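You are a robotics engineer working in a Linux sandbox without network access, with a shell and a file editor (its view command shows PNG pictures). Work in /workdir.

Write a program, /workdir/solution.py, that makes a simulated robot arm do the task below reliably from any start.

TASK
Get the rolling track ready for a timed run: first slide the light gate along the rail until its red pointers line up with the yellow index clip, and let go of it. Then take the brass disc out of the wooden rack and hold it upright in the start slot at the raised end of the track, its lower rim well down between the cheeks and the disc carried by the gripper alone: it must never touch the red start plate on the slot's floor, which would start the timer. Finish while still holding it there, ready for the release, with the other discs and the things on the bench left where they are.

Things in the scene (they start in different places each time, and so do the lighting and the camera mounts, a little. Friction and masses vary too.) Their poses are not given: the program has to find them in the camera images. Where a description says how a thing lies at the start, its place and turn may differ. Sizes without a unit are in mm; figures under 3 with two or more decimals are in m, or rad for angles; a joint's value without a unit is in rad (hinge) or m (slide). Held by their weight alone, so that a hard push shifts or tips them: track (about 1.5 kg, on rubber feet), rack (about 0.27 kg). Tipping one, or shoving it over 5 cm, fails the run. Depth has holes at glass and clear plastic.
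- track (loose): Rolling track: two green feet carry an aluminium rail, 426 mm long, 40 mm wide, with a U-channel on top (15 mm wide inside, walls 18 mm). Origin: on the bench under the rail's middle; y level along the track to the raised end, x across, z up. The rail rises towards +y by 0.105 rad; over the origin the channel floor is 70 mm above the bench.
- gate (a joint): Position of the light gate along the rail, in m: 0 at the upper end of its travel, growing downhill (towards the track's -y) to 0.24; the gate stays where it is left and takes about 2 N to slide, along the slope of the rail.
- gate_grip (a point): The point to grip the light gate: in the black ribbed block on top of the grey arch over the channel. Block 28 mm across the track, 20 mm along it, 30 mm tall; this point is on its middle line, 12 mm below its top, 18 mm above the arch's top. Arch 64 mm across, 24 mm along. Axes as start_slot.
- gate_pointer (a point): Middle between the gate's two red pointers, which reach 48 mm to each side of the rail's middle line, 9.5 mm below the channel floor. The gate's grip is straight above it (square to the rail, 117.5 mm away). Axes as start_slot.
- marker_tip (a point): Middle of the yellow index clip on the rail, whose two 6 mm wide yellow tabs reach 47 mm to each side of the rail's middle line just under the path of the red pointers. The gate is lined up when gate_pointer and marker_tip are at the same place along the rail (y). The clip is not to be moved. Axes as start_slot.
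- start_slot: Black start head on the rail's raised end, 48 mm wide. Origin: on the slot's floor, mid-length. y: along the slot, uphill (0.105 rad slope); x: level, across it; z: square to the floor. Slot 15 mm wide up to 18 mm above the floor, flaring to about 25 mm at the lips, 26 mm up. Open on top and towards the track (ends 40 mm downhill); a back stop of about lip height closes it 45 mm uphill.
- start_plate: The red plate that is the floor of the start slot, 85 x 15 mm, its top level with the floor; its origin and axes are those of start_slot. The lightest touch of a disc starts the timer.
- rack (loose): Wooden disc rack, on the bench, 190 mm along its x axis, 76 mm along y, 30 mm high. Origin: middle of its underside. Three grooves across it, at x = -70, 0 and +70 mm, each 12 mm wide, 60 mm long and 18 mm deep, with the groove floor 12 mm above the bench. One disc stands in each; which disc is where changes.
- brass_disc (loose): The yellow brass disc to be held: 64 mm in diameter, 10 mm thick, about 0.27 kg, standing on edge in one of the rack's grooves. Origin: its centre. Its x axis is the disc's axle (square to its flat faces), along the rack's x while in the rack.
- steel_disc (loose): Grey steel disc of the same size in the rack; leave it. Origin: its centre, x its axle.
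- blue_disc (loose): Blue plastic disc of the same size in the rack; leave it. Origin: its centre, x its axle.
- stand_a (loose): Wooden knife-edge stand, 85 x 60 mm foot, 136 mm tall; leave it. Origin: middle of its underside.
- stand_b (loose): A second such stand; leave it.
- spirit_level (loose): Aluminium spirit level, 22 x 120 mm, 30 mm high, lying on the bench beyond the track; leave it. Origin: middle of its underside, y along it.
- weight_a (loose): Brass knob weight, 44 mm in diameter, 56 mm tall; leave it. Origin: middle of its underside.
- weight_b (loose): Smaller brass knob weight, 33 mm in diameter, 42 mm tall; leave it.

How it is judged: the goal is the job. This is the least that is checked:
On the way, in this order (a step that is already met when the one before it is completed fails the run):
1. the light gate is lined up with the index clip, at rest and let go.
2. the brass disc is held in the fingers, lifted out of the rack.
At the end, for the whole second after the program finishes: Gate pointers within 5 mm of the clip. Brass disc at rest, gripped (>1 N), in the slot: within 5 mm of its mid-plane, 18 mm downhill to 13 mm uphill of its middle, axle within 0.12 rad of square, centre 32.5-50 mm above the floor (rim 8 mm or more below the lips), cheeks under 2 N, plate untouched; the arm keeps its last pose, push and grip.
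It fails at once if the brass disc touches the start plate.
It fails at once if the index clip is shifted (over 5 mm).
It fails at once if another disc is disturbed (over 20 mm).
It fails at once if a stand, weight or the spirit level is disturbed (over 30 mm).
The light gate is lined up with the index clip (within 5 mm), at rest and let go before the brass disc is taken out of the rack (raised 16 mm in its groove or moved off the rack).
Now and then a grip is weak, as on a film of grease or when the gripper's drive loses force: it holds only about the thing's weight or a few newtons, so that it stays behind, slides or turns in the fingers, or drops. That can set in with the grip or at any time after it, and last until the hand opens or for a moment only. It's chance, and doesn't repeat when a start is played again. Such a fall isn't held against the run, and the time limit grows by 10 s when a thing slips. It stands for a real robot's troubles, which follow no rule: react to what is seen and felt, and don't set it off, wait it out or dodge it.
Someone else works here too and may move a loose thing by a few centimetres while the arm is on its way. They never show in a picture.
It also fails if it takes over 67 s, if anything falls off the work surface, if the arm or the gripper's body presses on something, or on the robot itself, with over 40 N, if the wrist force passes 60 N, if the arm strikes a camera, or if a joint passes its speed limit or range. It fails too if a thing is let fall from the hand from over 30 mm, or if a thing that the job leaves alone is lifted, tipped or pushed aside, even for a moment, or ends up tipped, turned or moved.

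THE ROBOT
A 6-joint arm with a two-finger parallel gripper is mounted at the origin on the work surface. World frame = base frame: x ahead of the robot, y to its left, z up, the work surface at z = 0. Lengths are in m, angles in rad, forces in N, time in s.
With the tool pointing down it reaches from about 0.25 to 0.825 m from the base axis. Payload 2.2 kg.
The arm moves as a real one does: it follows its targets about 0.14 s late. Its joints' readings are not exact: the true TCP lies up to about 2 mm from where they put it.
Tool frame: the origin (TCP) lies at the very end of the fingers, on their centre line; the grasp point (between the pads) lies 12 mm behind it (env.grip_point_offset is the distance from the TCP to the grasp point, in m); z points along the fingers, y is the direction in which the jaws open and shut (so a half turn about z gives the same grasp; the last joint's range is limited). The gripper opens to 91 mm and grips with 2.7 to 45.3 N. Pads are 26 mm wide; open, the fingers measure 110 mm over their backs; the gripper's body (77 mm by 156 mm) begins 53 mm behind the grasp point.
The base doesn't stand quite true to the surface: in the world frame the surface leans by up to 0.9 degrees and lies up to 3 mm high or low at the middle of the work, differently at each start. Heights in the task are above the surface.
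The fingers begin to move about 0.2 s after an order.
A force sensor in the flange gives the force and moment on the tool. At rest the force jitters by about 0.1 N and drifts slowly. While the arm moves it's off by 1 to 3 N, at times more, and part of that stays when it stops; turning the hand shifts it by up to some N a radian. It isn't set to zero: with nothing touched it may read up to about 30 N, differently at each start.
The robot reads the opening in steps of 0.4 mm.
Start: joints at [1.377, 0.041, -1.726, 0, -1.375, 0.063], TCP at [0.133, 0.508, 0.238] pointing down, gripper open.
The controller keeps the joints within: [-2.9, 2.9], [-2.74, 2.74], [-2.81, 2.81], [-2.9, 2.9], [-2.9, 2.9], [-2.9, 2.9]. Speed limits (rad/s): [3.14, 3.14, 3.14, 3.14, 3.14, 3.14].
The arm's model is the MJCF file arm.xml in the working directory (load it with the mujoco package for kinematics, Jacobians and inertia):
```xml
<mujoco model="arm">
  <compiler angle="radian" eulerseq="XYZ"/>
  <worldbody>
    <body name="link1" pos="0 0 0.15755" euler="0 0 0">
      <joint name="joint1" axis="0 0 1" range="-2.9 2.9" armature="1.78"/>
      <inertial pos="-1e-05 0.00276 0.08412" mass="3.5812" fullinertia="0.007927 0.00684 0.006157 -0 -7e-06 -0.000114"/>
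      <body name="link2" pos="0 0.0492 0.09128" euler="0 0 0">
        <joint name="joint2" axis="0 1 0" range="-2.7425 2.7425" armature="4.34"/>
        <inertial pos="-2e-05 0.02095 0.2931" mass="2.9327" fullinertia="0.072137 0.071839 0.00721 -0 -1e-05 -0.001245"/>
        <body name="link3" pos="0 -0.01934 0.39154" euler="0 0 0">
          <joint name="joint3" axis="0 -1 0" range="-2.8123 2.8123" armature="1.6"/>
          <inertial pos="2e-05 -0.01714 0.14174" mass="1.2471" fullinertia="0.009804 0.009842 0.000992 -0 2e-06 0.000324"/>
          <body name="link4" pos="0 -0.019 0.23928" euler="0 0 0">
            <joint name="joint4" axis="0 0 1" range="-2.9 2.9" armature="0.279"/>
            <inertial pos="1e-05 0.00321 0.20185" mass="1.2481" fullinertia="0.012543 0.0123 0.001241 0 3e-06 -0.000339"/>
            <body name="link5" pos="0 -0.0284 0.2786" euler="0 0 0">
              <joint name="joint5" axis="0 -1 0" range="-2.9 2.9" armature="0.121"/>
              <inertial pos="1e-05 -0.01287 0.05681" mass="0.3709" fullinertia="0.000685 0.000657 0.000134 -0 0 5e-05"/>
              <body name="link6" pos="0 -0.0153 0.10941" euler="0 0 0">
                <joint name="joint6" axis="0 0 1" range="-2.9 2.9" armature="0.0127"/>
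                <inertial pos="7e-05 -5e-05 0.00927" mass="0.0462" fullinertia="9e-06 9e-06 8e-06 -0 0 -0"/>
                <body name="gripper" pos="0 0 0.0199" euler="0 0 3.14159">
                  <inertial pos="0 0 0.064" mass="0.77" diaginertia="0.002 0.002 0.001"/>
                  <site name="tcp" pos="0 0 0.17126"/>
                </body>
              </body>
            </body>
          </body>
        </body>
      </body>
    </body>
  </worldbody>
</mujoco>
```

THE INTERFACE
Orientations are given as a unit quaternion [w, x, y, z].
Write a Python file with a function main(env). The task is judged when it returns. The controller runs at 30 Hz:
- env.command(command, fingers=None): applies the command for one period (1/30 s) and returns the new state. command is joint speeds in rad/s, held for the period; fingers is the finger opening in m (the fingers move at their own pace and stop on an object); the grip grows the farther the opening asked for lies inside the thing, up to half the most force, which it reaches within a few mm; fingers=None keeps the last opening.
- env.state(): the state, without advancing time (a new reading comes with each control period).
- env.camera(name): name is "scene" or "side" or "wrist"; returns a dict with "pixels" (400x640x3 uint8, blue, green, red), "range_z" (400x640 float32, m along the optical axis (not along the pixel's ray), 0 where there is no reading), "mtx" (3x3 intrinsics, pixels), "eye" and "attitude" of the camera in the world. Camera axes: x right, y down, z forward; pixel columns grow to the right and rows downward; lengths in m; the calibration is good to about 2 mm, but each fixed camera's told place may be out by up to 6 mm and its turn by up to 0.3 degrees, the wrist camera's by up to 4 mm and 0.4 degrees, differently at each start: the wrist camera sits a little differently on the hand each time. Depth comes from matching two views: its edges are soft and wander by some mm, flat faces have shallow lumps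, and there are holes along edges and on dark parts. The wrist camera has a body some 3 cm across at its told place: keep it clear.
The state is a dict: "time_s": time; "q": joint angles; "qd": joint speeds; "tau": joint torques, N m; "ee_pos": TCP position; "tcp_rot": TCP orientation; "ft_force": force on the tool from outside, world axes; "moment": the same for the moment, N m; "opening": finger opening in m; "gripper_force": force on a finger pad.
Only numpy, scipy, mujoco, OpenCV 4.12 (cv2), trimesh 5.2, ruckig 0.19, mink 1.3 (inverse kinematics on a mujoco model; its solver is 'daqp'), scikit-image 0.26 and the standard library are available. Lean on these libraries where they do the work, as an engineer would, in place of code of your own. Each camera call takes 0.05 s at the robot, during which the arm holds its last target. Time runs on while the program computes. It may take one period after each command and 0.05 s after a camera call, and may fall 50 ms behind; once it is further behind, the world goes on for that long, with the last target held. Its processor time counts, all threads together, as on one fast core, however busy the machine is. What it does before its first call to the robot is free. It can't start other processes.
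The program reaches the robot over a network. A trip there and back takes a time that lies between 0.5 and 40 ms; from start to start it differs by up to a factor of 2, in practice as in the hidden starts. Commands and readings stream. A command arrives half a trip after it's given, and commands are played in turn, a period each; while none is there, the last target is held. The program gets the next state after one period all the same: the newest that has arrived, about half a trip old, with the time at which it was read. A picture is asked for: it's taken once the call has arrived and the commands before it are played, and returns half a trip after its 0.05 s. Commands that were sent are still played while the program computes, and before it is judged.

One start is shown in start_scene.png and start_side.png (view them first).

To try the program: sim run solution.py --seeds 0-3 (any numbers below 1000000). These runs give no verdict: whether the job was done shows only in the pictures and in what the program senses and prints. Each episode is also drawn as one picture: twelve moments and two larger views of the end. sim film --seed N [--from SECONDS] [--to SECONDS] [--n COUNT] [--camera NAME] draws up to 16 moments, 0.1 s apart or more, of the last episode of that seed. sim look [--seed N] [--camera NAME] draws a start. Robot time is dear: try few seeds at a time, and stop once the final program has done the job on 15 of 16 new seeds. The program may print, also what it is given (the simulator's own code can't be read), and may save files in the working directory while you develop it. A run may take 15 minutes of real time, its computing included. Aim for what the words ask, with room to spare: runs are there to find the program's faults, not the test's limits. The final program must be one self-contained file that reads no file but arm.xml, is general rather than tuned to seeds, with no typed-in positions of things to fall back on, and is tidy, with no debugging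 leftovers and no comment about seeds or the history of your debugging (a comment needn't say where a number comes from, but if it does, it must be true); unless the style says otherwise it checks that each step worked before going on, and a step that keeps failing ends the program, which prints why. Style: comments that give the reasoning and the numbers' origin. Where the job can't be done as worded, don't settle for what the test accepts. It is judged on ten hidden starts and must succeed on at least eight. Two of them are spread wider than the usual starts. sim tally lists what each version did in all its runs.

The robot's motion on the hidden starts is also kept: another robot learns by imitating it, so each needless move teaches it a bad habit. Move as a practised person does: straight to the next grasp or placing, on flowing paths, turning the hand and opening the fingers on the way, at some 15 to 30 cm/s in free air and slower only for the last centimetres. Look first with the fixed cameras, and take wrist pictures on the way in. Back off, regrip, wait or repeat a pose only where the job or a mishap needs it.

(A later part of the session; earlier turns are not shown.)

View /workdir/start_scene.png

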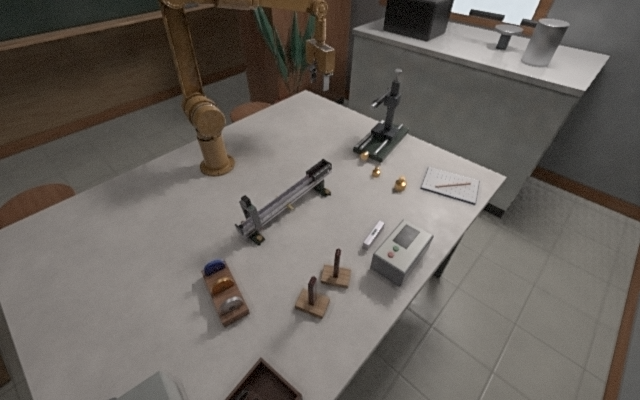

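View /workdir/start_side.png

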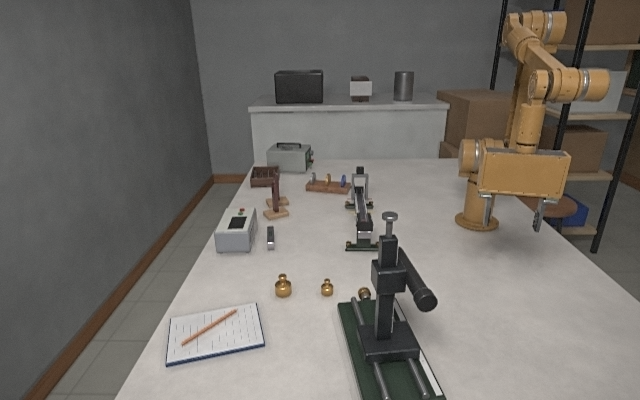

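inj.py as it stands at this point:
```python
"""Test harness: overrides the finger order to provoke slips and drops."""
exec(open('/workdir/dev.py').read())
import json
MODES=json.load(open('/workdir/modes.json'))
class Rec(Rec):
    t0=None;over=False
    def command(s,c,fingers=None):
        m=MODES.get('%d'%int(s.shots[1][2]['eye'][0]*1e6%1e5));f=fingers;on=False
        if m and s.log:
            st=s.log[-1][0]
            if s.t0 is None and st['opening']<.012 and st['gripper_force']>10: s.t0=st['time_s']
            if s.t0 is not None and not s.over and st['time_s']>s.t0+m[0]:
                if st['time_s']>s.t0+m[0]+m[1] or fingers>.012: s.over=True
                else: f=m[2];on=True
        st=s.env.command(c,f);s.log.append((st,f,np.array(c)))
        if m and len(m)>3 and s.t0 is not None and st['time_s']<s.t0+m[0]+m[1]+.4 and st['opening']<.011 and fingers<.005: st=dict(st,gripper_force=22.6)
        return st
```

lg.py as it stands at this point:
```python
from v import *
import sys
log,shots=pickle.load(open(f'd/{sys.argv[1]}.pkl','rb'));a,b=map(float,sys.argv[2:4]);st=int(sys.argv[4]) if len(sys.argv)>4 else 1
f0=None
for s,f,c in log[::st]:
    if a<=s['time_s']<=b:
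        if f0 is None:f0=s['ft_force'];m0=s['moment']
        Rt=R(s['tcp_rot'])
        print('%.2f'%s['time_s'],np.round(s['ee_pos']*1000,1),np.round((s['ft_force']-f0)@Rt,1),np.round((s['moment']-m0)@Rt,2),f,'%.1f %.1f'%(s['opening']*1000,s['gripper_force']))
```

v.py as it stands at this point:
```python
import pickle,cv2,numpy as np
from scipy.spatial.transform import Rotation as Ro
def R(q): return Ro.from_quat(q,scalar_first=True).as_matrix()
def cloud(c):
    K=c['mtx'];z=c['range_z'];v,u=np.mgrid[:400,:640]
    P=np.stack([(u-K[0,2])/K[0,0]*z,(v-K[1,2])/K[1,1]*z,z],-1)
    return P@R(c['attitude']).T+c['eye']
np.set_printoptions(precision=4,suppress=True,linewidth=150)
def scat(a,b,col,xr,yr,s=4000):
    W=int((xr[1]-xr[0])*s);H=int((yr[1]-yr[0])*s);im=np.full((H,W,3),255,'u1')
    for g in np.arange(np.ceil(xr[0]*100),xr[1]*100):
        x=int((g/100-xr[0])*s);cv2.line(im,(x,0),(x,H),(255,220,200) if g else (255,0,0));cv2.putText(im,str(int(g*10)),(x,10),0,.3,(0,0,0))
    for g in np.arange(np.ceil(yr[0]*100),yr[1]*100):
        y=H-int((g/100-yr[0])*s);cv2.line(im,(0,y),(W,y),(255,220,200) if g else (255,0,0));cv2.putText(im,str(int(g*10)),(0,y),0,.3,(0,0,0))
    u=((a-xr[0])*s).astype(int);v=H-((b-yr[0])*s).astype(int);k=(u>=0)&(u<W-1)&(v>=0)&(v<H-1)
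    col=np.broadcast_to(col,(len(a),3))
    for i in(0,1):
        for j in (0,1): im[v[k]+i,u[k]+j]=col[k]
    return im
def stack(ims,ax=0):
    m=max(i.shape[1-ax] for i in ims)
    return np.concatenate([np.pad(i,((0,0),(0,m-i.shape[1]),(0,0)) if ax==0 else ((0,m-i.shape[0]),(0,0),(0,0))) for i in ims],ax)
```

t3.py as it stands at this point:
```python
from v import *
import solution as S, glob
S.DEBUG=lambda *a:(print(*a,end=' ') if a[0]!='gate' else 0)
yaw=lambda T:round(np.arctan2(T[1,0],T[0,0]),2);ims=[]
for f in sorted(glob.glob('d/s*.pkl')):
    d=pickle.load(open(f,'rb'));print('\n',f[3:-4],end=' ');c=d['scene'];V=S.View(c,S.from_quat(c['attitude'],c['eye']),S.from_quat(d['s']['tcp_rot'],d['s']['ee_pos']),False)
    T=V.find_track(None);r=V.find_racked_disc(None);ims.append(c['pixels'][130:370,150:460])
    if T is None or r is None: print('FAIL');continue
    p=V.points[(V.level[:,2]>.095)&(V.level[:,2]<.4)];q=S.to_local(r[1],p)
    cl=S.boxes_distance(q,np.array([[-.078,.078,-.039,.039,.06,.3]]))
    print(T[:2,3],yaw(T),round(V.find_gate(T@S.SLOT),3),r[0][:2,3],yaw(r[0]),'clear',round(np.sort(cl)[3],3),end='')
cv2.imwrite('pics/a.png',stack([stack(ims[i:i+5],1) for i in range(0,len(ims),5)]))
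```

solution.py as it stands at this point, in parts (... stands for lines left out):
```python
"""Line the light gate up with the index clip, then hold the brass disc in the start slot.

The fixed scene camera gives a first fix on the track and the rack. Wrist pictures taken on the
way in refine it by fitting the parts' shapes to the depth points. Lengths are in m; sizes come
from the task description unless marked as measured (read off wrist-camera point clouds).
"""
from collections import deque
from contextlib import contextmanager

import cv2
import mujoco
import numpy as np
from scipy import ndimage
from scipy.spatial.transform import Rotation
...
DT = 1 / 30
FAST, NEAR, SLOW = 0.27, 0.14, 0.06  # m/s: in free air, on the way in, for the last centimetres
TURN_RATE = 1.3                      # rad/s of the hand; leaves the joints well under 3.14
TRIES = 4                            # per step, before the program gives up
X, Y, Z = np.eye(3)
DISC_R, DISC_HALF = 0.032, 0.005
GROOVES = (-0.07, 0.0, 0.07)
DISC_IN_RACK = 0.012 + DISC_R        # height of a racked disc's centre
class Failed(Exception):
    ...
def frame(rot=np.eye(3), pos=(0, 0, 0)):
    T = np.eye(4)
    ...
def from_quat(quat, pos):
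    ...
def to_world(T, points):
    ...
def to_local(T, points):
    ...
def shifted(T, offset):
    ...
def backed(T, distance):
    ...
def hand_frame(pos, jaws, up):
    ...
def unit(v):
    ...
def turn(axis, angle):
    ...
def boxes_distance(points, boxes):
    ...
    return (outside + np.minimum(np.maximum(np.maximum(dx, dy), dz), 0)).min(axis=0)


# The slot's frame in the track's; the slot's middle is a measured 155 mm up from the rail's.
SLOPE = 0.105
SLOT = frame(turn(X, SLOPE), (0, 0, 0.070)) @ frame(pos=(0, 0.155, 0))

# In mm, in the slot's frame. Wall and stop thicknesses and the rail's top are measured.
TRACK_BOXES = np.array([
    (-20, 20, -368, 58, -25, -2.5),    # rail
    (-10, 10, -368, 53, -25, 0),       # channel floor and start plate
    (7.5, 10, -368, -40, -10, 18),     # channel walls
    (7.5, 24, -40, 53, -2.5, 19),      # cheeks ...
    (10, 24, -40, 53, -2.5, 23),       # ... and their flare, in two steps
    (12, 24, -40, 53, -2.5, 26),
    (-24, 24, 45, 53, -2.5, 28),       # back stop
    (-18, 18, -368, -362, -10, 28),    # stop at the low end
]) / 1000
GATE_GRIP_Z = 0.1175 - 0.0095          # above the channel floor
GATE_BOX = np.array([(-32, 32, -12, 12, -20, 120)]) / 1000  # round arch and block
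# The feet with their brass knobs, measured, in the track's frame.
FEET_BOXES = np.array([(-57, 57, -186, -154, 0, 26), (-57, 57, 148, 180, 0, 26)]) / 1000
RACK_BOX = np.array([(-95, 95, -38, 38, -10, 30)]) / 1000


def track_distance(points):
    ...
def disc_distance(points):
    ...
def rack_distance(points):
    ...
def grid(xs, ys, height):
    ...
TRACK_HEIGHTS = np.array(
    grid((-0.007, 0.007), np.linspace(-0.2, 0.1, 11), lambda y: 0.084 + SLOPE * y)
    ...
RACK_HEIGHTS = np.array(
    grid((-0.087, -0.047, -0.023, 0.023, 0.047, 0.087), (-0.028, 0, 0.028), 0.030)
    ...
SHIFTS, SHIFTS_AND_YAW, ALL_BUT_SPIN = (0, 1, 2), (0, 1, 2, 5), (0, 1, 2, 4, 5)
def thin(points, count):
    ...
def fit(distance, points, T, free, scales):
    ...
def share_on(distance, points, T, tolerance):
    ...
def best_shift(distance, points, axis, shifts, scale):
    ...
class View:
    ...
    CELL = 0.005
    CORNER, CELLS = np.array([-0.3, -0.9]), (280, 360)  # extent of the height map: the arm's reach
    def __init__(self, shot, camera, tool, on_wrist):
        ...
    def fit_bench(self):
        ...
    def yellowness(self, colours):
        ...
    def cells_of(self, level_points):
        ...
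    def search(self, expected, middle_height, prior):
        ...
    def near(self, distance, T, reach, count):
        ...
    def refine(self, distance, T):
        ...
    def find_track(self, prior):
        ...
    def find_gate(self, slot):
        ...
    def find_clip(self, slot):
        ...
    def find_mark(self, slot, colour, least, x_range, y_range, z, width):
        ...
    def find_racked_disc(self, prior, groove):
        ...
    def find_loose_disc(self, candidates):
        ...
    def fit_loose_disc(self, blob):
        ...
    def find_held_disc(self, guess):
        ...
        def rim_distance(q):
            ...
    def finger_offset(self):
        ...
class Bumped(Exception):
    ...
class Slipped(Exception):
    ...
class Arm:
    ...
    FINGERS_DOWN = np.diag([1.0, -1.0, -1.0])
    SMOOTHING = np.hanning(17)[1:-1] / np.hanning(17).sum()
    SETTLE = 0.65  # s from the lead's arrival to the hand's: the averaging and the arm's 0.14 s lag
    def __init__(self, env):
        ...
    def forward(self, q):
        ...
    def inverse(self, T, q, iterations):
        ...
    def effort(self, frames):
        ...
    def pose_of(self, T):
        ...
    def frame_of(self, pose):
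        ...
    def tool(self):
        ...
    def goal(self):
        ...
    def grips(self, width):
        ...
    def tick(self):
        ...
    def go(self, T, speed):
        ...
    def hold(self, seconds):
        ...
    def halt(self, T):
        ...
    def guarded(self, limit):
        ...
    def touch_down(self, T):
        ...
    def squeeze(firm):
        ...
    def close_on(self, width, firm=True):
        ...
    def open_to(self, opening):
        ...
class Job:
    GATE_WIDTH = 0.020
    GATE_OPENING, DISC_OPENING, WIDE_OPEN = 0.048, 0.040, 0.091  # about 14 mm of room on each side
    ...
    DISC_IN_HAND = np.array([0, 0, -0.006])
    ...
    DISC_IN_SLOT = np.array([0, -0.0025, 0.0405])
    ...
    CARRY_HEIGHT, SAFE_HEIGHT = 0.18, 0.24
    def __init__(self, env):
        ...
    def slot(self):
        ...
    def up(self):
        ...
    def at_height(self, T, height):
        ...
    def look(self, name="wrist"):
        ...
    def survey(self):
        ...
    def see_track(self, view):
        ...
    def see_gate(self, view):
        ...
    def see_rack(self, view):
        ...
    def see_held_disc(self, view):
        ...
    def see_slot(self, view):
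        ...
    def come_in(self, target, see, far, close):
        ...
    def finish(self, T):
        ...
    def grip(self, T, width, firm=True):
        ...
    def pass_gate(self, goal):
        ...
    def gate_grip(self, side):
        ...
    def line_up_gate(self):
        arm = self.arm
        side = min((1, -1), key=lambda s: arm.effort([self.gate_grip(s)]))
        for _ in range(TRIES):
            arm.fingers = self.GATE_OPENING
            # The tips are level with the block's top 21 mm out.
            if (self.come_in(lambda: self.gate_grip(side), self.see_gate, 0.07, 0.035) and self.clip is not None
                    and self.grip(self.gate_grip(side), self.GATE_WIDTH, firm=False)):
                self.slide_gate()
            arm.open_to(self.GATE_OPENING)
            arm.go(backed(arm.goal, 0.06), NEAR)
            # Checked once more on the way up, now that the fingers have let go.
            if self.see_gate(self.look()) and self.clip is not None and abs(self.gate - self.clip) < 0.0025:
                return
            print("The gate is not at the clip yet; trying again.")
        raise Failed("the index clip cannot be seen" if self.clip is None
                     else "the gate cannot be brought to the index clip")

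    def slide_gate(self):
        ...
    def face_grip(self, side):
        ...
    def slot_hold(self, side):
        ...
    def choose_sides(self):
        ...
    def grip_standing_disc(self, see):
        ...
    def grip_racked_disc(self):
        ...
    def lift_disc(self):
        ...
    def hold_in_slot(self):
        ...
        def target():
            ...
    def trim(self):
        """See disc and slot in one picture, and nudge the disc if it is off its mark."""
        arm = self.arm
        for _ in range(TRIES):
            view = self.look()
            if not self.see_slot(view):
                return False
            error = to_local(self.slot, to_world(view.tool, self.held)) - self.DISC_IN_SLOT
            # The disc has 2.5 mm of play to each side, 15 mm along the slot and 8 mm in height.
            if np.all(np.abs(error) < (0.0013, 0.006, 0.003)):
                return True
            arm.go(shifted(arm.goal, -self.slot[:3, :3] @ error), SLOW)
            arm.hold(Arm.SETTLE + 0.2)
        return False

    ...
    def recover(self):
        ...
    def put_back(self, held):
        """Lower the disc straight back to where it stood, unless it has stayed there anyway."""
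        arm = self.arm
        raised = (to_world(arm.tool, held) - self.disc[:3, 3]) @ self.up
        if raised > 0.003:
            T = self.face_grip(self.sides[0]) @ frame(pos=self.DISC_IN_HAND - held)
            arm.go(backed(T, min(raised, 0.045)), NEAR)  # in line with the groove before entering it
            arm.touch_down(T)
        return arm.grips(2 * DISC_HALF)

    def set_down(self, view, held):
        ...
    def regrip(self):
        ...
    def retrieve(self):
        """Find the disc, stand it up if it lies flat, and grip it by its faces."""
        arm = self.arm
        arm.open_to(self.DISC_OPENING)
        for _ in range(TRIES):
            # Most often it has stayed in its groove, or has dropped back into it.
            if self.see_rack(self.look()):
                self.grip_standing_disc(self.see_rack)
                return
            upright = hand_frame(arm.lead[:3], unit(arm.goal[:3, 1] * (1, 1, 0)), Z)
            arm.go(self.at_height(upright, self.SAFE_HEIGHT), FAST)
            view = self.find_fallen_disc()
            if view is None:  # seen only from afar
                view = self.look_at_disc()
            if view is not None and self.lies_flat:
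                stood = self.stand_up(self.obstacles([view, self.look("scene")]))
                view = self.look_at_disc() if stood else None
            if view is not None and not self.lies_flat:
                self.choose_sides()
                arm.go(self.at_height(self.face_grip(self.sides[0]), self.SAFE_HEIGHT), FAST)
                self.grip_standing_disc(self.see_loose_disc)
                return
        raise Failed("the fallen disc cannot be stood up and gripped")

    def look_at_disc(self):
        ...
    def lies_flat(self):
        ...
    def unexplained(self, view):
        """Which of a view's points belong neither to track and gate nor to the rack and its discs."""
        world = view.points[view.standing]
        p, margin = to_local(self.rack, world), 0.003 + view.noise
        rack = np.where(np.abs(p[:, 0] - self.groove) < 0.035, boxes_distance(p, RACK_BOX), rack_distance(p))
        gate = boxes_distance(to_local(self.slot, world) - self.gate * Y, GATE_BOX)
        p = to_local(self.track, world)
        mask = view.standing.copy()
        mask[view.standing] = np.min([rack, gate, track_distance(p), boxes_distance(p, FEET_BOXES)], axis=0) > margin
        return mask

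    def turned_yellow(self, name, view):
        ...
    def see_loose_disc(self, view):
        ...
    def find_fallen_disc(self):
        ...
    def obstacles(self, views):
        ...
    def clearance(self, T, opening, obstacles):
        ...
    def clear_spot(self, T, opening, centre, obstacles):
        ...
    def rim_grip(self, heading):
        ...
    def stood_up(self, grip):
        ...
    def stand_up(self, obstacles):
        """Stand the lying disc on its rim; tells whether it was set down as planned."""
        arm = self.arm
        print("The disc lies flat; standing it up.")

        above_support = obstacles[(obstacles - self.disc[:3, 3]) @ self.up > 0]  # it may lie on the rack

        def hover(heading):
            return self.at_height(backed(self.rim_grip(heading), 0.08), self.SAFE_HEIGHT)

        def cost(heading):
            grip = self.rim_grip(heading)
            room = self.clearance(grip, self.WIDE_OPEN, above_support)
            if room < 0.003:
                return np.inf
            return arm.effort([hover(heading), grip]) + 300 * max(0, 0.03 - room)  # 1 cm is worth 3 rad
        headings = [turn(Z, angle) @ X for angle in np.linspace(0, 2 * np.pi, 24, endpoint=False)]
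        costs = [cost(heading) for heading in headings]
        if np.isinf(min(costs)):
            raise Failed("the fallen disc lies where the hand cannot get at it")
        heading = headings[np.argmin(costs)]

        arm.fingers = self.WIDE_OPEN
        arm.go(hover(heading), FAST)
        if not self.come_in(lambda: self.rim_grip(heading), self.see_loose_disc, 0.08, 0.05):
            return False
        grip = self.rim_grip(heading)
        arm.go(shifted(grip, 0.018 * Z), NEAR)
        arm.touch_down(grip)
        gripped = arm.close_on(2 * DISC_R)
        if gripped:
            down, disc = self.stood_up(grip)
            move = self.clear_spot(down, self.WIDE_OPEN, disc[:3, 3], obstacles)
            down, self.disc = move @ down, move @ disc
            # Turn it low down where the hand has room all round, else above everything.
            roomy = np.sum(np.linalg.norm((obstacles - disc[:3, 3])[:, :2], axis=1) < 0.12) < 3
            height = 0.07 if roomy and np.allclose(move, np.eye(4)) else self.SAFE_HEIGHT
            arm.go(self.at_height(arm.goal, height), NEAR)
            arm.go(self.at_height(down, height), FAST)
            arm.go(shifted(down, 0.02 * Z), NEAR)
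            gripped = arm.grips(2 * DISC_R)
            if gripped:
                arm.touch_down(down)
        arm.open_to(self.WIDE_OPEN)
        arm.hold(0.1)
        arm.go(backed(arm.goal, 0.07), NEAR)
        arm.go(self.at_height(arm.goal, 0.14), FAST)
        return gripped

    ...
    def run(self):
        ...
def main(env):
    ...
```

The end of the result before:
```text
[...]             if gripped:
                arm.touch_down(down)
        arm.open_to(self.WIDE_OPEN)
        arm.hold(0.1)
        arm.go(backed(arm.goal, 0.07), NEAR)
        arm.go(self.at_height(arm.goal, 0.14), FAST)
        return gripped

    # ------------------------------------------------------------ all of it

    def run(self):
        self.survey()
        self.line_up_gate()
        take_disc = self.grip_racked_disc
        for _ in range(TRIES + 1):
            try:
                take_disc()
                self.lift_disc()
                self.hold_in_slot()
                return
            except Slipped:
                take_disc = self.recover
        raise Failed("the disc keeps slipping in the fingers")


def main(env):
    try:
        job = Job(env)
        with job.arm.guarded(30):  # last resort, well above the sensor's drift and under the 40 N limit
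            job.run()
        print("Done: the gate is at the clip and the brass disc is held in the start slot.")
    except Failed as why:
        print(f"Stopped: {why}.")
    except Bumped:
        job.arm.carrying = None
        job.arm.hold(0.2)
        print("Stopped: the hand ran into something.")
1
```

```bash
cd /workdir; python - <<'E'
s=open('solution.py').read()
def rep(a,b):
    global s
    assert s.count(a)==1,a
    s=s.replace(a,b)
rep('''            T = self.face_grip(self.sides[0]) @ frame(pos=self.DISC_IN_HAND - held)
''','''            side = np.sign(self.disc[:3, 0] @ arm.tool[:3, 1])  # the way round that the hand is now
            T = self.face_grip(side) @ frame(pos=self.DISC_IN_HAND - held)
''')
rep('''abs(self.gate - self.clip) < 0.0025:
''','''abs(self.gate - self.clip) < 0.0025:
                print(f"Gate let go {1000 * abs(self.gate - self.clip):.1f} mm from the clip.")
''')
rep('''(0.0013, 0.006, 0.003)):
''','''(0.0013, 0.006, 0.003)):
                x, y, z = 1000 * (self.DISC_IN_SLOT + error)
                print(f"Disc's centre in the slot: {x:.1f} mm across, {y:.1f} mm along, {z:.1f} mm up.")
''')
rep('''        mask = view.standing.copy()
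        mask[view.standing] = np.min([rack, gate, track_distance(p), boxes_distance(p, FEET_BOXES)], axis=0) > margin
''','''        track = np.minimum(track_distance(p), boxes_distance(p, FEET_BOXES))
        mask = view.standing.copy()
        mask[view.standing] = np.min([rack, gate, track], axis=0) > margin
''')
rep('''standing it up.")

''','''standing it up.")
''')
rep("# Most often it has stayed in its groove, or has dropped back into it.","# It may have stayed in its groove, or have dropped back into it.")
rep("# round arch and block","# encloses arch and block")
rep("The fixed scene camera gives","A fixed camera gives")
rep("by fitting the parts' shapes to the depth points. Lengths are in m; sizes come\nfrom the task description unless marked as measured (read off wrist-camera point clouds).",
"by fitting the parts' shapes to the depth points. A disc that slips is set down\nand gripped afresh; one that falls is looked for and picked up again.\n\nLengths are in m. Sizes come from the task description unless marked as measured, that is, read\noff the robot's own pictures and sensors; thresholds are margins chosen on those.")
rep("# In mm, in the slot's frame. Wall and stop thicknesses and the rail's top are measured.","# In mm, in the slot's frame. The stops, the walls' thickness and the rail's top and ends are measured.")
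open('solution.py','w').write(s)
E
echo '{"50360":[0.65,9,0.00993],"53516":[0.45,9,0.00993]}' > modes.json
sim run inj.py --seeds 9,14 2>&1 | cut -c1-200; python lg.py r50360 4.2 7 6
```

```text
seed 9: ran (21.91 s, 0.07 s of it while the program computed)
  peaks (forces smoothed over 0.04 s; joint_speed as a share of its limit): {'wrist_N': 3.91, 'joint_speed': 0.25}
  printed:
    Gate let go 1.3 mm from the clip.
    The grip on the disc is weak; setting it down for a new one.
    Disc's centre in the slot: 0.3 mm across, -1.7 mm along, 41.5 mm up.
    Done: the gate is at the clip and the brass disc is held in the start slot.
    saved r53516
seed 14: ran (20.84 s, 0.08 s of it while the program computed)
  peaks (forces smoothed over 0.04 s; joint_speed as a share of its limit): {'wrist_N': 3.92, 'joint_speed': 0.33}
  printed:
    Gate let go 0.7 mm from the clip.
    The grip on the disc is weak; setting it down for a new one.
    Disc's centre in the slot: 0.3 mm across, -2.2 mm along, 41.7 mm up.
    Done: the gate is at the clip and the brass disc is held in the start slot.
    saved r50360
seed 9 drawn, picture: /workdir/pics/film_68_9.png
seed 14 drawn, picture: /workdir/pics/film_68_14.png
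2 run
4.38 [ 497.9 -124.5  158. ] [0. 0. 0.] [0. 0. 0.] 0.0199 41.3 0.0
4.58 [ 498.1 -124.3  157. ] [ 0.1  0.5 -1.1] [ 0.   -0.01 -0.02] 0.0199 21.8 0.0
4.78 [ 498.2 -124.4  157. ] [-1.1  2.5 -0.9] [-0.4  -0.18  0.04] 0.0208 19.8 4.3
4.97 [ 497.  -118.5  155.4] [-0.7  3.4 -2.3] [-0.52  0.12 -0.03] 0.0208 20.6 1.2
5.17 [493.5 -96.  157.8] [0.9 3.5 1.8] [-0.49  0.19 -0.01] 0.0208 20.6 1.3
5.38 [489.3 -68.4 162. ] [-0.4  4.7  2.6] [-0.48 -0.07 -0.01] 0.0208 20.6 1.3
5.58 [485.6 -40.8 165.6] [0.8 3.6 2.4] [-0.48 -0.11  0.02] 0.0208 20.6 1.3
5.78 [481.6 -13.3 168.8] [-1.   3.2  1.5] [-0.48 -0.09  0.  ] 0.0208 20.6 1.3
5.97 [478.2  10.2 171.5] [-1.   2.8  1.6] [-0.4  -0.1   0.01] 0.0208 20.6 1.2
6.17 [477.1  18.3 172.5] [-0.3  2.   1.4] [-0.38 -0.09 -0.  ] 0.0208 20.6 1.1
6.42 [477.1  18.6 172.5] [-0.8  2.3  1.1] [-0.37 -0.09  0.  ] 0.048 20.6 1.0
6.62 [477.1  18.9 172.5] [-0.3  0.1 -0.7] [-0.   -0.01 -0.02] 0.048 31.0 0.0
6.83 [475.1  18.9 173.7] [-0.5  1.   0.8] [-0.03  0.02 -0.03] 0.048 47.2 0.0
```

```bash
cd /workdir; sim run solution.py --seeds 100-107 2>&1 | grep -v printed | cut -c1-170
```

```text
seed 100: ran (18.93 s, 0.08 s of it while the program computed)
  peaks (forces smoothed over 0.04 s; joint_speed as a share of its limit): {'wrist_N': 3.83, 'joint_speed': 0.24}
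    Gate let go 0.9 mm from the clip.
    The grip on the disc is weak; setting it down for a new one.
    Disc's centre in the slot: -0.2 mm across, -2.1 mm along, 41.8 mm up.
    Done: the gate is at the clip and the brass disc is held in the start slot.
seed 101: ran (16.09 s, 0.08 s of it while the program computed)
  peaks (forces smoothed over 0.04 s; joint_speed as a share of its limit): {'wrist_N': 3.72, 'joint_speed': 0.23}
    Gate let go 0.6 mm from the clip.
    Disc's centre in the slot: 0.3 mm across, -1.7 mm along, 41.7 mm up.
    Done: the gate is at the clip and the brass disc is held in the start slot.
seed 102: ran (16.45 s, 0.08 s of it while the program computed)
  peaks (forces smoothed over 0.04 s; joint_speed as a share of its limit): {'wrist_N': 3.79, 'joint_speed': 0.23}
    Gate let go 0.5 mm from the clip.
    Disc's centre in the slot: -0.1 mm across, -1.7 mm along, 41.4 mm up.
    Done: the gate is at the clip and the brass disc is held in the start slot.
seed 103: ran (17.03 s, 0.07 s of it while the program computed)
  peaks (forces smoothed over 0.04 s; joint_speed as a share of its limit): {'wrist_N': 3.71, 'joint_speed': 0.2}
    Gate let go 1.0 mm from the clip.
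    Disc's centre in the slot: 0.2 mm across, -1.0 mm along, 41.3 mm up.
    Done: the gate is at the clip and the brass disc is held in the start slot.
seed 104: ran (16.06 s, 0.08 s of it while the program computed)
  peaks (forces smoothed over 0.04 s; joint_speed as a share of its limit): {'wrist_N': 3.98, 'joint_speed': 0.24}
    Gate let go 0.6 mm from the clip.
    Disc's centre in the slot: 0.2 mm across, -1.0 mm along, 41.6 mm up.
    Done: the gate is at the clip and the brass disc is held in the start slot.
seed 105: ran (18.51 s, 0.09 s of it while the program computed)
  peaks (forces smoothed over 0.04 s; joint_speed as a share of its limit): {'wrist_N': 4.02, 'joint_speed': 0.22}
    Gate let go 1.5 mm from the clip.
    Disc's centre in the slot: 0.6 mm across, -3.2 mm along, 41.3 mm up.
    Done: the gate is at the clip and the brass disc is held in the start slot.
seed 106: ran (16.73 s, 0.06 s of it while the program computed)
  peaks (forces smoothed over 0.04 s; joint_speed as a share of its limit): {'wrist_N': 3.93, 'joint_speed': 0.24}
    Gate let go 1.3 mm from the clip.
    Disc's centre in the slot: 0.5 mm across, -1.9 mm along, 41.6 mm up.
    Done: the gate is at the clip and the brass disc is held in the start slot.
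seed 107: ran (17.28 s, 0.07 s of it while the program computed)
  peaks (forces smoothed over 0.04 s; joint_speed as a share of its limit): {'wrist_N': 3.79, 'joint_speed': 0.22}
    Gate let go 1.5 mm from the clip.
    Disc's centre in the slot: -0.5 mm across, -2.1 mm along, 41.7 mm up.
    Done: the gate is at the clip and the brass disc is held in the start slot.
seed 100 drawn, picture: /workdir/pics/film_76_100.png
seed 101 drawn, picture: /workdir/pics/film_76_101.png
seed 102 drawn, picture: /workdir/pics/film_76_102.png
seed 103 drawn, picture: /workdir/pics/film_76_103.png
seed 104 drawn, picture: /workdir/pics/film_76_104.png
seed 105 drawn, picture: /workdir/pics/film_76_105.png
seed 106 drawn, picture: /workdir/pics/film_76_106.png
seed 107 drawn, picture: /workdir/pics/film_76_107.png
8 run
```

```bash
cd /workdir; sim run solution.py --seeds 108-115 2>&1 | grep -v -e printed | cut -c1-170; python -c "
from v import *
import glob
ims=[]
for s in range(100,116):
    f=sorted(glob.glob(f'pics/film_*_{s}.png'))[-1];im=cv2.imread(f)[675:]
    a=np.hstack([im[130:360,150:370],cv2.resize(im[80:370,720:1020],(238,230))]);cv2.putText(a,str(s),(3,15),0,.5,(0,0,255));ims.append(a)
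cv2.imwrite('pics/a.png',stack([stack(ims[i:i+4],1) for i in range(0,16,4)]))"
```

View /workdir/pics/a.png

View /workdir/pics/film_76_105.png

```text
seed 108: ran (16.65 s, 0.07 s of it while the program computed)
  peaks (forces smoothed over 0.04 s; joint_speed as a share of its limit): {'wrist_N': 3.86, 'joint_speed': 0.26}
    Gate let go 1.2 mm from the clip.
    Disc's centre in the slot: 0.5 mm across, -1.8 mm along, 41.5 mm up.
    Done: the gate is at the clip and the brass disc is held in the start slot.
seed 109: ran (17.02 s, 0.07 s of it while the program computed)
  peaks (forces smoothed over 0.04 s; joint_speed as a share of its limit): {'wrist_N': 3.78, 'joint_speed': 0.24}
    Gate let go 0.7 mm from the clip.
    Disc's centre in the slot: -0.0 mm across, -2.1 mm along, 41.5 mm up.
    Done: the gate is at the clip and the brass disc is held in the start slot.
seed 110: ran (16.2 s, 0.06 s of it while the program computed)
  peaks (forces smoothed over 0.04 s; joint_speed as a share of its limit): {'wrist_N': 3.76, 'joint_speed': 0.24}
    Gate let go 0.2 mm from the clip.
    Disc's centre in the slot: 0.5 mm across, -2.3 mm along, 41.7 mm up.
    Done: the gate is at the clip and the brass disc is held in the start slot.
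seed 111: ran (15.68 s, 0.07 s of it while the program computed)
  peaks (forces smoothed over 0.04 s; joint_speed as a share of its limit): {'wrist_N': 3.72, 'joint_speed': 0.27}
    Gate let go 1.6 mm from the clip.
    Disc's centre in the slot: 0.2 mm across, -1.5 mm along, 41.8 mm up.
    Done: the gate is at the clip and the brass disc is held in the start slot.
seed 112: ran (16.5 s, 0.06 s of it while the program computed)
  peaks (forces smoothed over 0.04 s; joint_speed as a share of its limit): {'wrist_N': 4.07, 'joint_speed': 0.23}
    Gate let go 0.5 mm from the clip.
    Disc's centre in the slot: -0.2 mm across, -1.6 mm along, 41.6 mm up.
    Done: the gate is at the clip and the brass disc is held in the start slot.
seed 113: ran (16.25 s, 0.07 s of it while the program computed)
  peaks (forces smoothed over 0.04 s; joint_speed as a share of its limit): {'wrist_N': 3.8, 'joint_speed': 0.22}
    Gate let go 0.0 mm from the clip.
    Disc's centre in the slot: -0.1 mm across, -1.8 mm along, 41.4 mm up.
    Done: the gate is at the clip and the brass disc is held in the start slot.
seed 114: ran (16.32 s, 0.07 s of it while the program computed)
  peaks (forces smoothed over 0.04 s; joint_speed as a share of its limit): {'wrist_N': 3.86, 'joint_speed': 0.29}
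    Gate let go 0.1 mm from the clip.
    Disc's centre in the slot: 0.5 mm across, -2.1 mm along, 41.8 mm up.
    Done: the gate is at the clip and the brass disc is held in the start slot.
seed 115: ran (15.48 s, 0.08 s of it while the program computed)
  peaks (forces smoothed over 0.04 s; joint_speed as a share of its limit): {'wrist_N': 3.81, 'joint_speed': 0.31}
    Gate let go 1.1 mm from the clip.
    Disc's centre in the slot: 0.5 mm across, -2.0 mm along, 41.5 mm up.
    Done: the gate is at the clip and the brass disc is held in the start slot.
seed 108 drawn, picture: /workdir/pics/film_84_108.png
seed 109 drawn, picture: /workdir/pics/film_84_109.png
seed 110 drawn, picture: /workdir/pics/film_84_110.png
seed 111 drawn, picture: /workdir/pics/film_84_111.png
seed 112 drawn, picture: /workdir/pics/film_84_112.png
seed 113 drawn, picture: /workdir/pics/film_84_113.png
seed 114 drawn, picture: /workdir/pics/film_84_114.png
seed 115 drawn, picture: /workdir/pics/film_84_115.png
8 run
```

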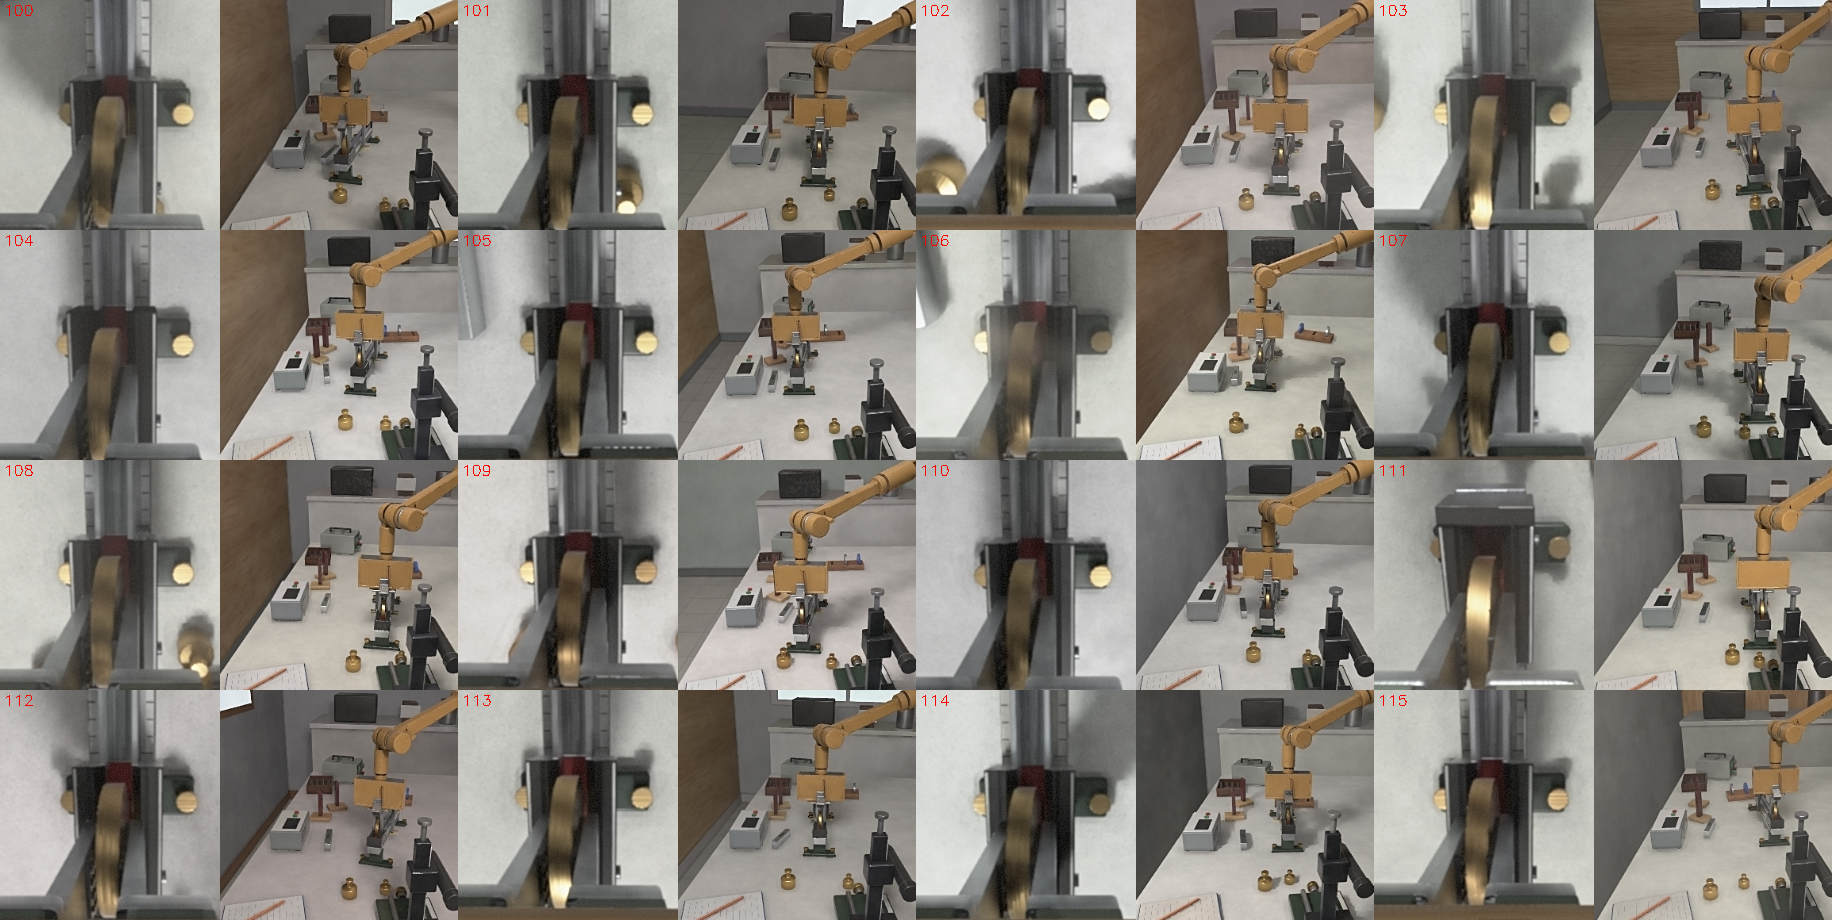

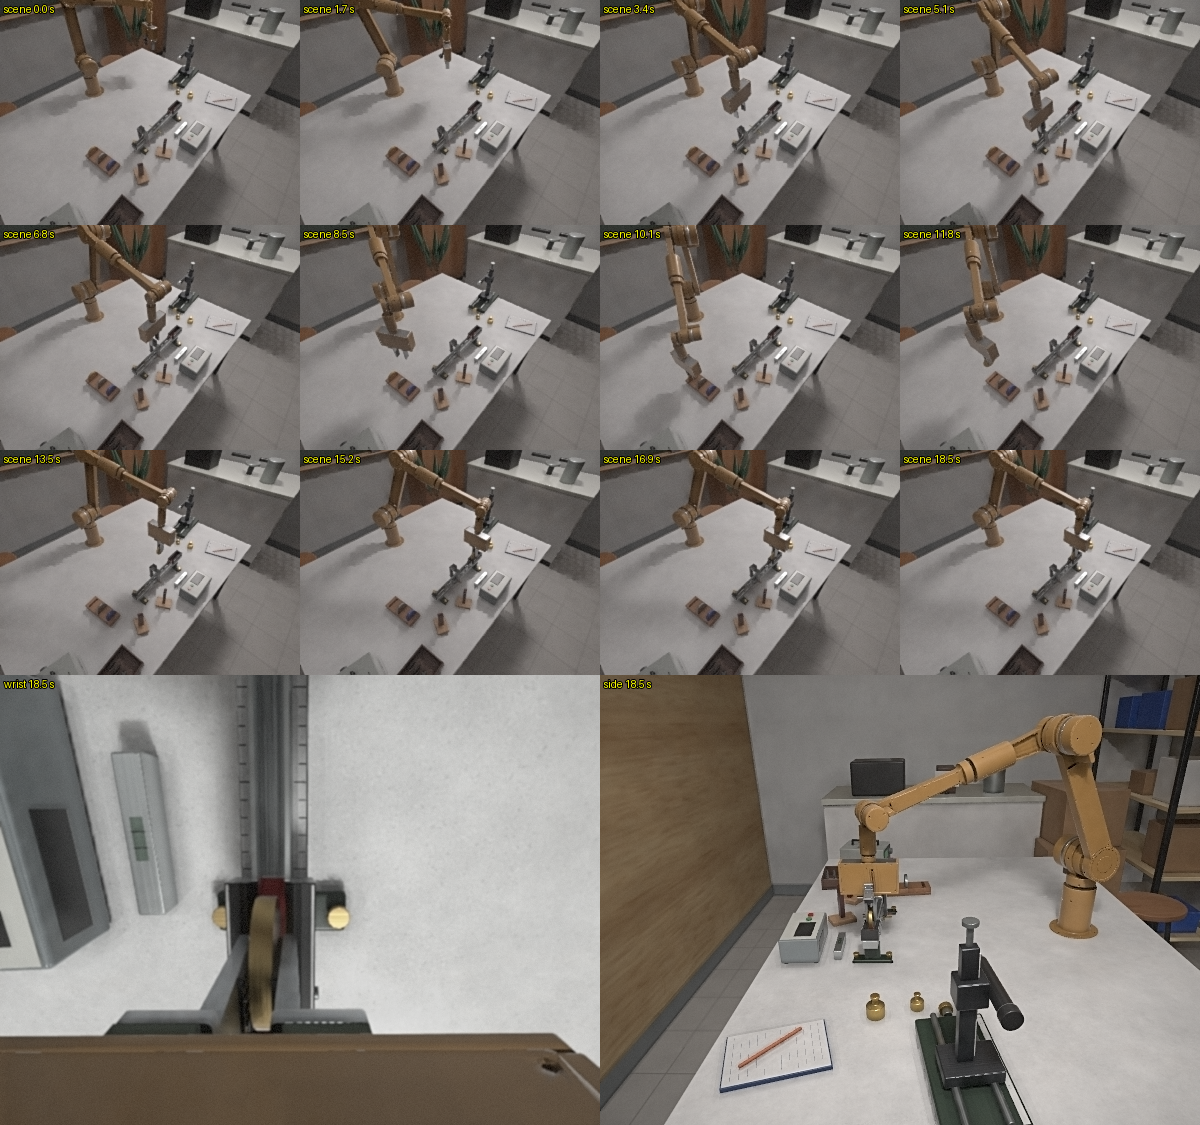

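```bash
cd /workdir; p=$(sim film --seed 111 --from 5.6 --to 7.1 --n 4 --camera wrist | awk '{print $2}'); cp $p pics/b.png; sim tally | tail -8; grep -n -i -E "debug|seed|open\(|pickle" solution.py; sed -n '/^class Arm/,/def forward/p;/def line_up_gate/,/step 2/p' solution.py; mkdir -p dev; mv cap*.py t[123].py tr.py g.py top.py v.py lg.py pl.py ex1.py inj.py mv.py dev.py modes.json dev/; rm -rf d __pycache__; ls
```

View /workdir/pics/b.png

```text
version 1, cap.py: 4 runs, on seeds 0-3; peak wrist force 0 N, highest fall 0 mm, largest shift of a thing to be left alone 0 mm
version 2, cap2.py: 3 runs, on seeds 0-2; peak wrist force 12 N, highest fall 0 mm, largest shift of a thing to be left alone 0 mm
version 3, dev.py: 8 runs, on seeds 0-1,17,21-22,26; peak wrist force 24 N, highest fall 0 mm, largest shift of a thing to be left alone 2 mm
version 4, ex1.py: 2 runs, on seeds 1-2; peak wrist force 25 N, highest fall 0 mm, largest shift of a thing to be left alone 4 mm
version 5, cap3.py: 24 runs, on seeds 4-27; peak wrist force 0 N, highest fall 0 mm, largest shift of a thing to be left alone 0 mm
version 6, inj.py: 24 runs, on seeds 9,14,17,21-22,26; peak wrist force 61 N, highest fall 136 mm, largest shift of a thing to be left alone 52 mm
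version 7, mv.py: 3 runs, on seeds 9,14,20; peak wrist force 12 N, highest fall 0 mm, largest shift of a thing to be left alone 1 mm
version 8, solution.py as it stands: 16 runs, on seeds 100-115; peak wrist force 4 N, highest fall 0 mm, largest shift of a thing to be left alone 1 mm
class Arm:
    """Moves the tool after a lead point that runs along straight lines at constant speed.

    Averaging the lead over the last half second rounds every corner and ramps every change of
    speed, so that moves flow into each other and a goal can be changed on the way.
    A pose is (x, y, z, yaw, roll, pitch), with all angles zero for fingers straight down."""
    FINGERS_DOWN = np.diag([1.0, -1.0, -1.0])
    SMOOTHING = np.hanning(17)[1:-1] / np.hanning(17).sum()
    SETTLE = 0.65  # s from the lead's arrival to the hand's: the averaging and the arm's 0.14 s lag

    def __init__(self, env):
        self.model = mujoco.MjModel.from_xml_path("arm.xml")
        self.data = mujoco.MjData(self.model)
        self.limits = self.model.jnt_range.T * 0.99
        self.limits[1, 2] = -0.25   # the elbow never straightens, so it cannot flip downwards
        self.env, self.state = env, env.state()
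        self.planned = self.sent = np.array(self.state["q"])
        self.take_up = np.zeros(6)  # see close_on
        self.fingers = None
        self.carrying = None        # width of the thing whose grip is being watched
        self.guard = None           # (force when untouched, change in it that counts as a touch)
        self.forces = deque([self.state["ft_force"]], maxlen=3)
        self.lead = self.pose_of(self.forward(self.planned))
        self.trail = deque([self.lead] * len(self.SMOOTHING), maxlen=len(self.SMOOTHING))

    def forward(self, q):
    def line_up_gate(self):
        arm = self.arm
        side = min((1, -1), key=lambda s: arm.effort([self.gate_grip(s)]))
        for _ in range(TRIES):
            arm.fingers = self.GATE_OPENING
            # The tips are level with the block's top 21 mm out.
            if (self.come_in(lambda: self.gate_grip(side), self.see_gate, 0.07, 0.035) and self.clip is not None
                    and self.grip(self.gate_grip(side), self.GATE_WIDTH, firm=False)):
                self.slide_gate()
            arm.open_to(self.GATE_OPENING)
            arm.go(backed(arm.goal, 0.06), NEAR)
            # Checked once more on the way up, now that the fingers have let go.
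            if self.see_gate(self.look()) and self.clip is not None and abs(self.gate - self.clip) < 0.0025:
                print(f"Gate let go {1000 * abs(self.gate - self.clip):.1f} mm from the clip.")
                return
            print("The gate is not at the clip yet; trying again.")
        raise Failed("the index clip cannot be seen" if self.clip is None
                     else "the gate cannot be brought to the index clip")

    def slide_gate(self):
        """Slide the gripped gate to the clip, and make up for what the pointer then still lacks."""
        arm = self.arm
        # The arm strays up to 4 mm from the rail's line where a joint reverses, and clamped pads
        # would pass that on to the track. Eased off the block they only push it along.
        play = 0.0004
        arm.fingers = self.GATE_WIDTH + 2 * play
        gap = self.clip - to_local(self.slot, arm.lead[:3])[1]  # the gate is now centred in the jaws
        try:
            with arm.guarded(10):  # sliding takes 2 N; much more would shove the track
                for _ in range(3):
                    arm.go(shifted(arm.goal, (gap + np.copysign(play, gap)) * self.slot[:3, 1]), NEAR)
                    arm.hold(Arm.SETTLE - 0.05)
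                    if not self.see_gate(self.look()):
                        return
                    gap = self.clip - self.gate
                    # A large gap means that the gate has stayed behind, which calls for a new grip.
                    if not 0.0015 < abs(gap) < 0.012:
                        return
        except Bumped:
            print("The gate resists; letting go.")

    # ------------------------------------------------------------ step 2: the disc
arm.xml
dev
pics
solution.py
start_scene.png
start_side.png
```

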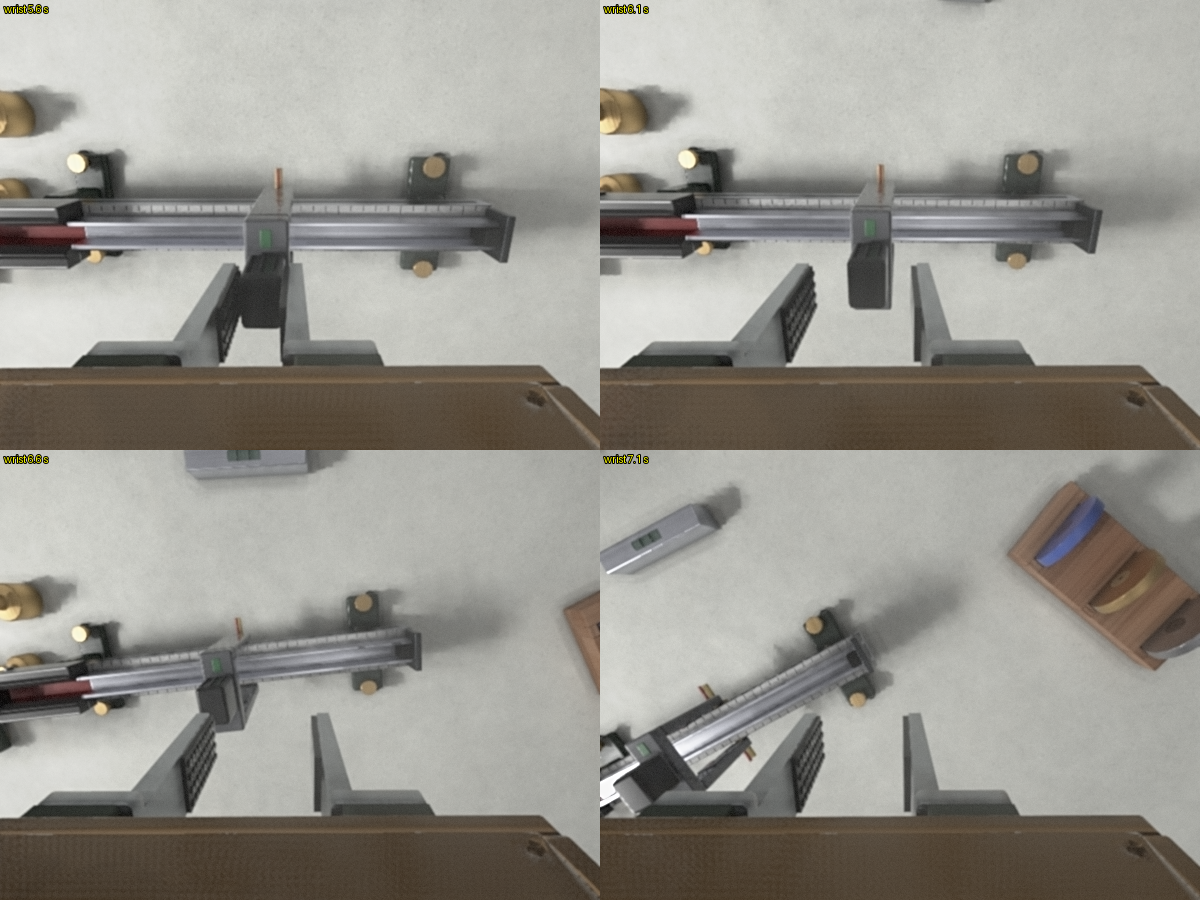

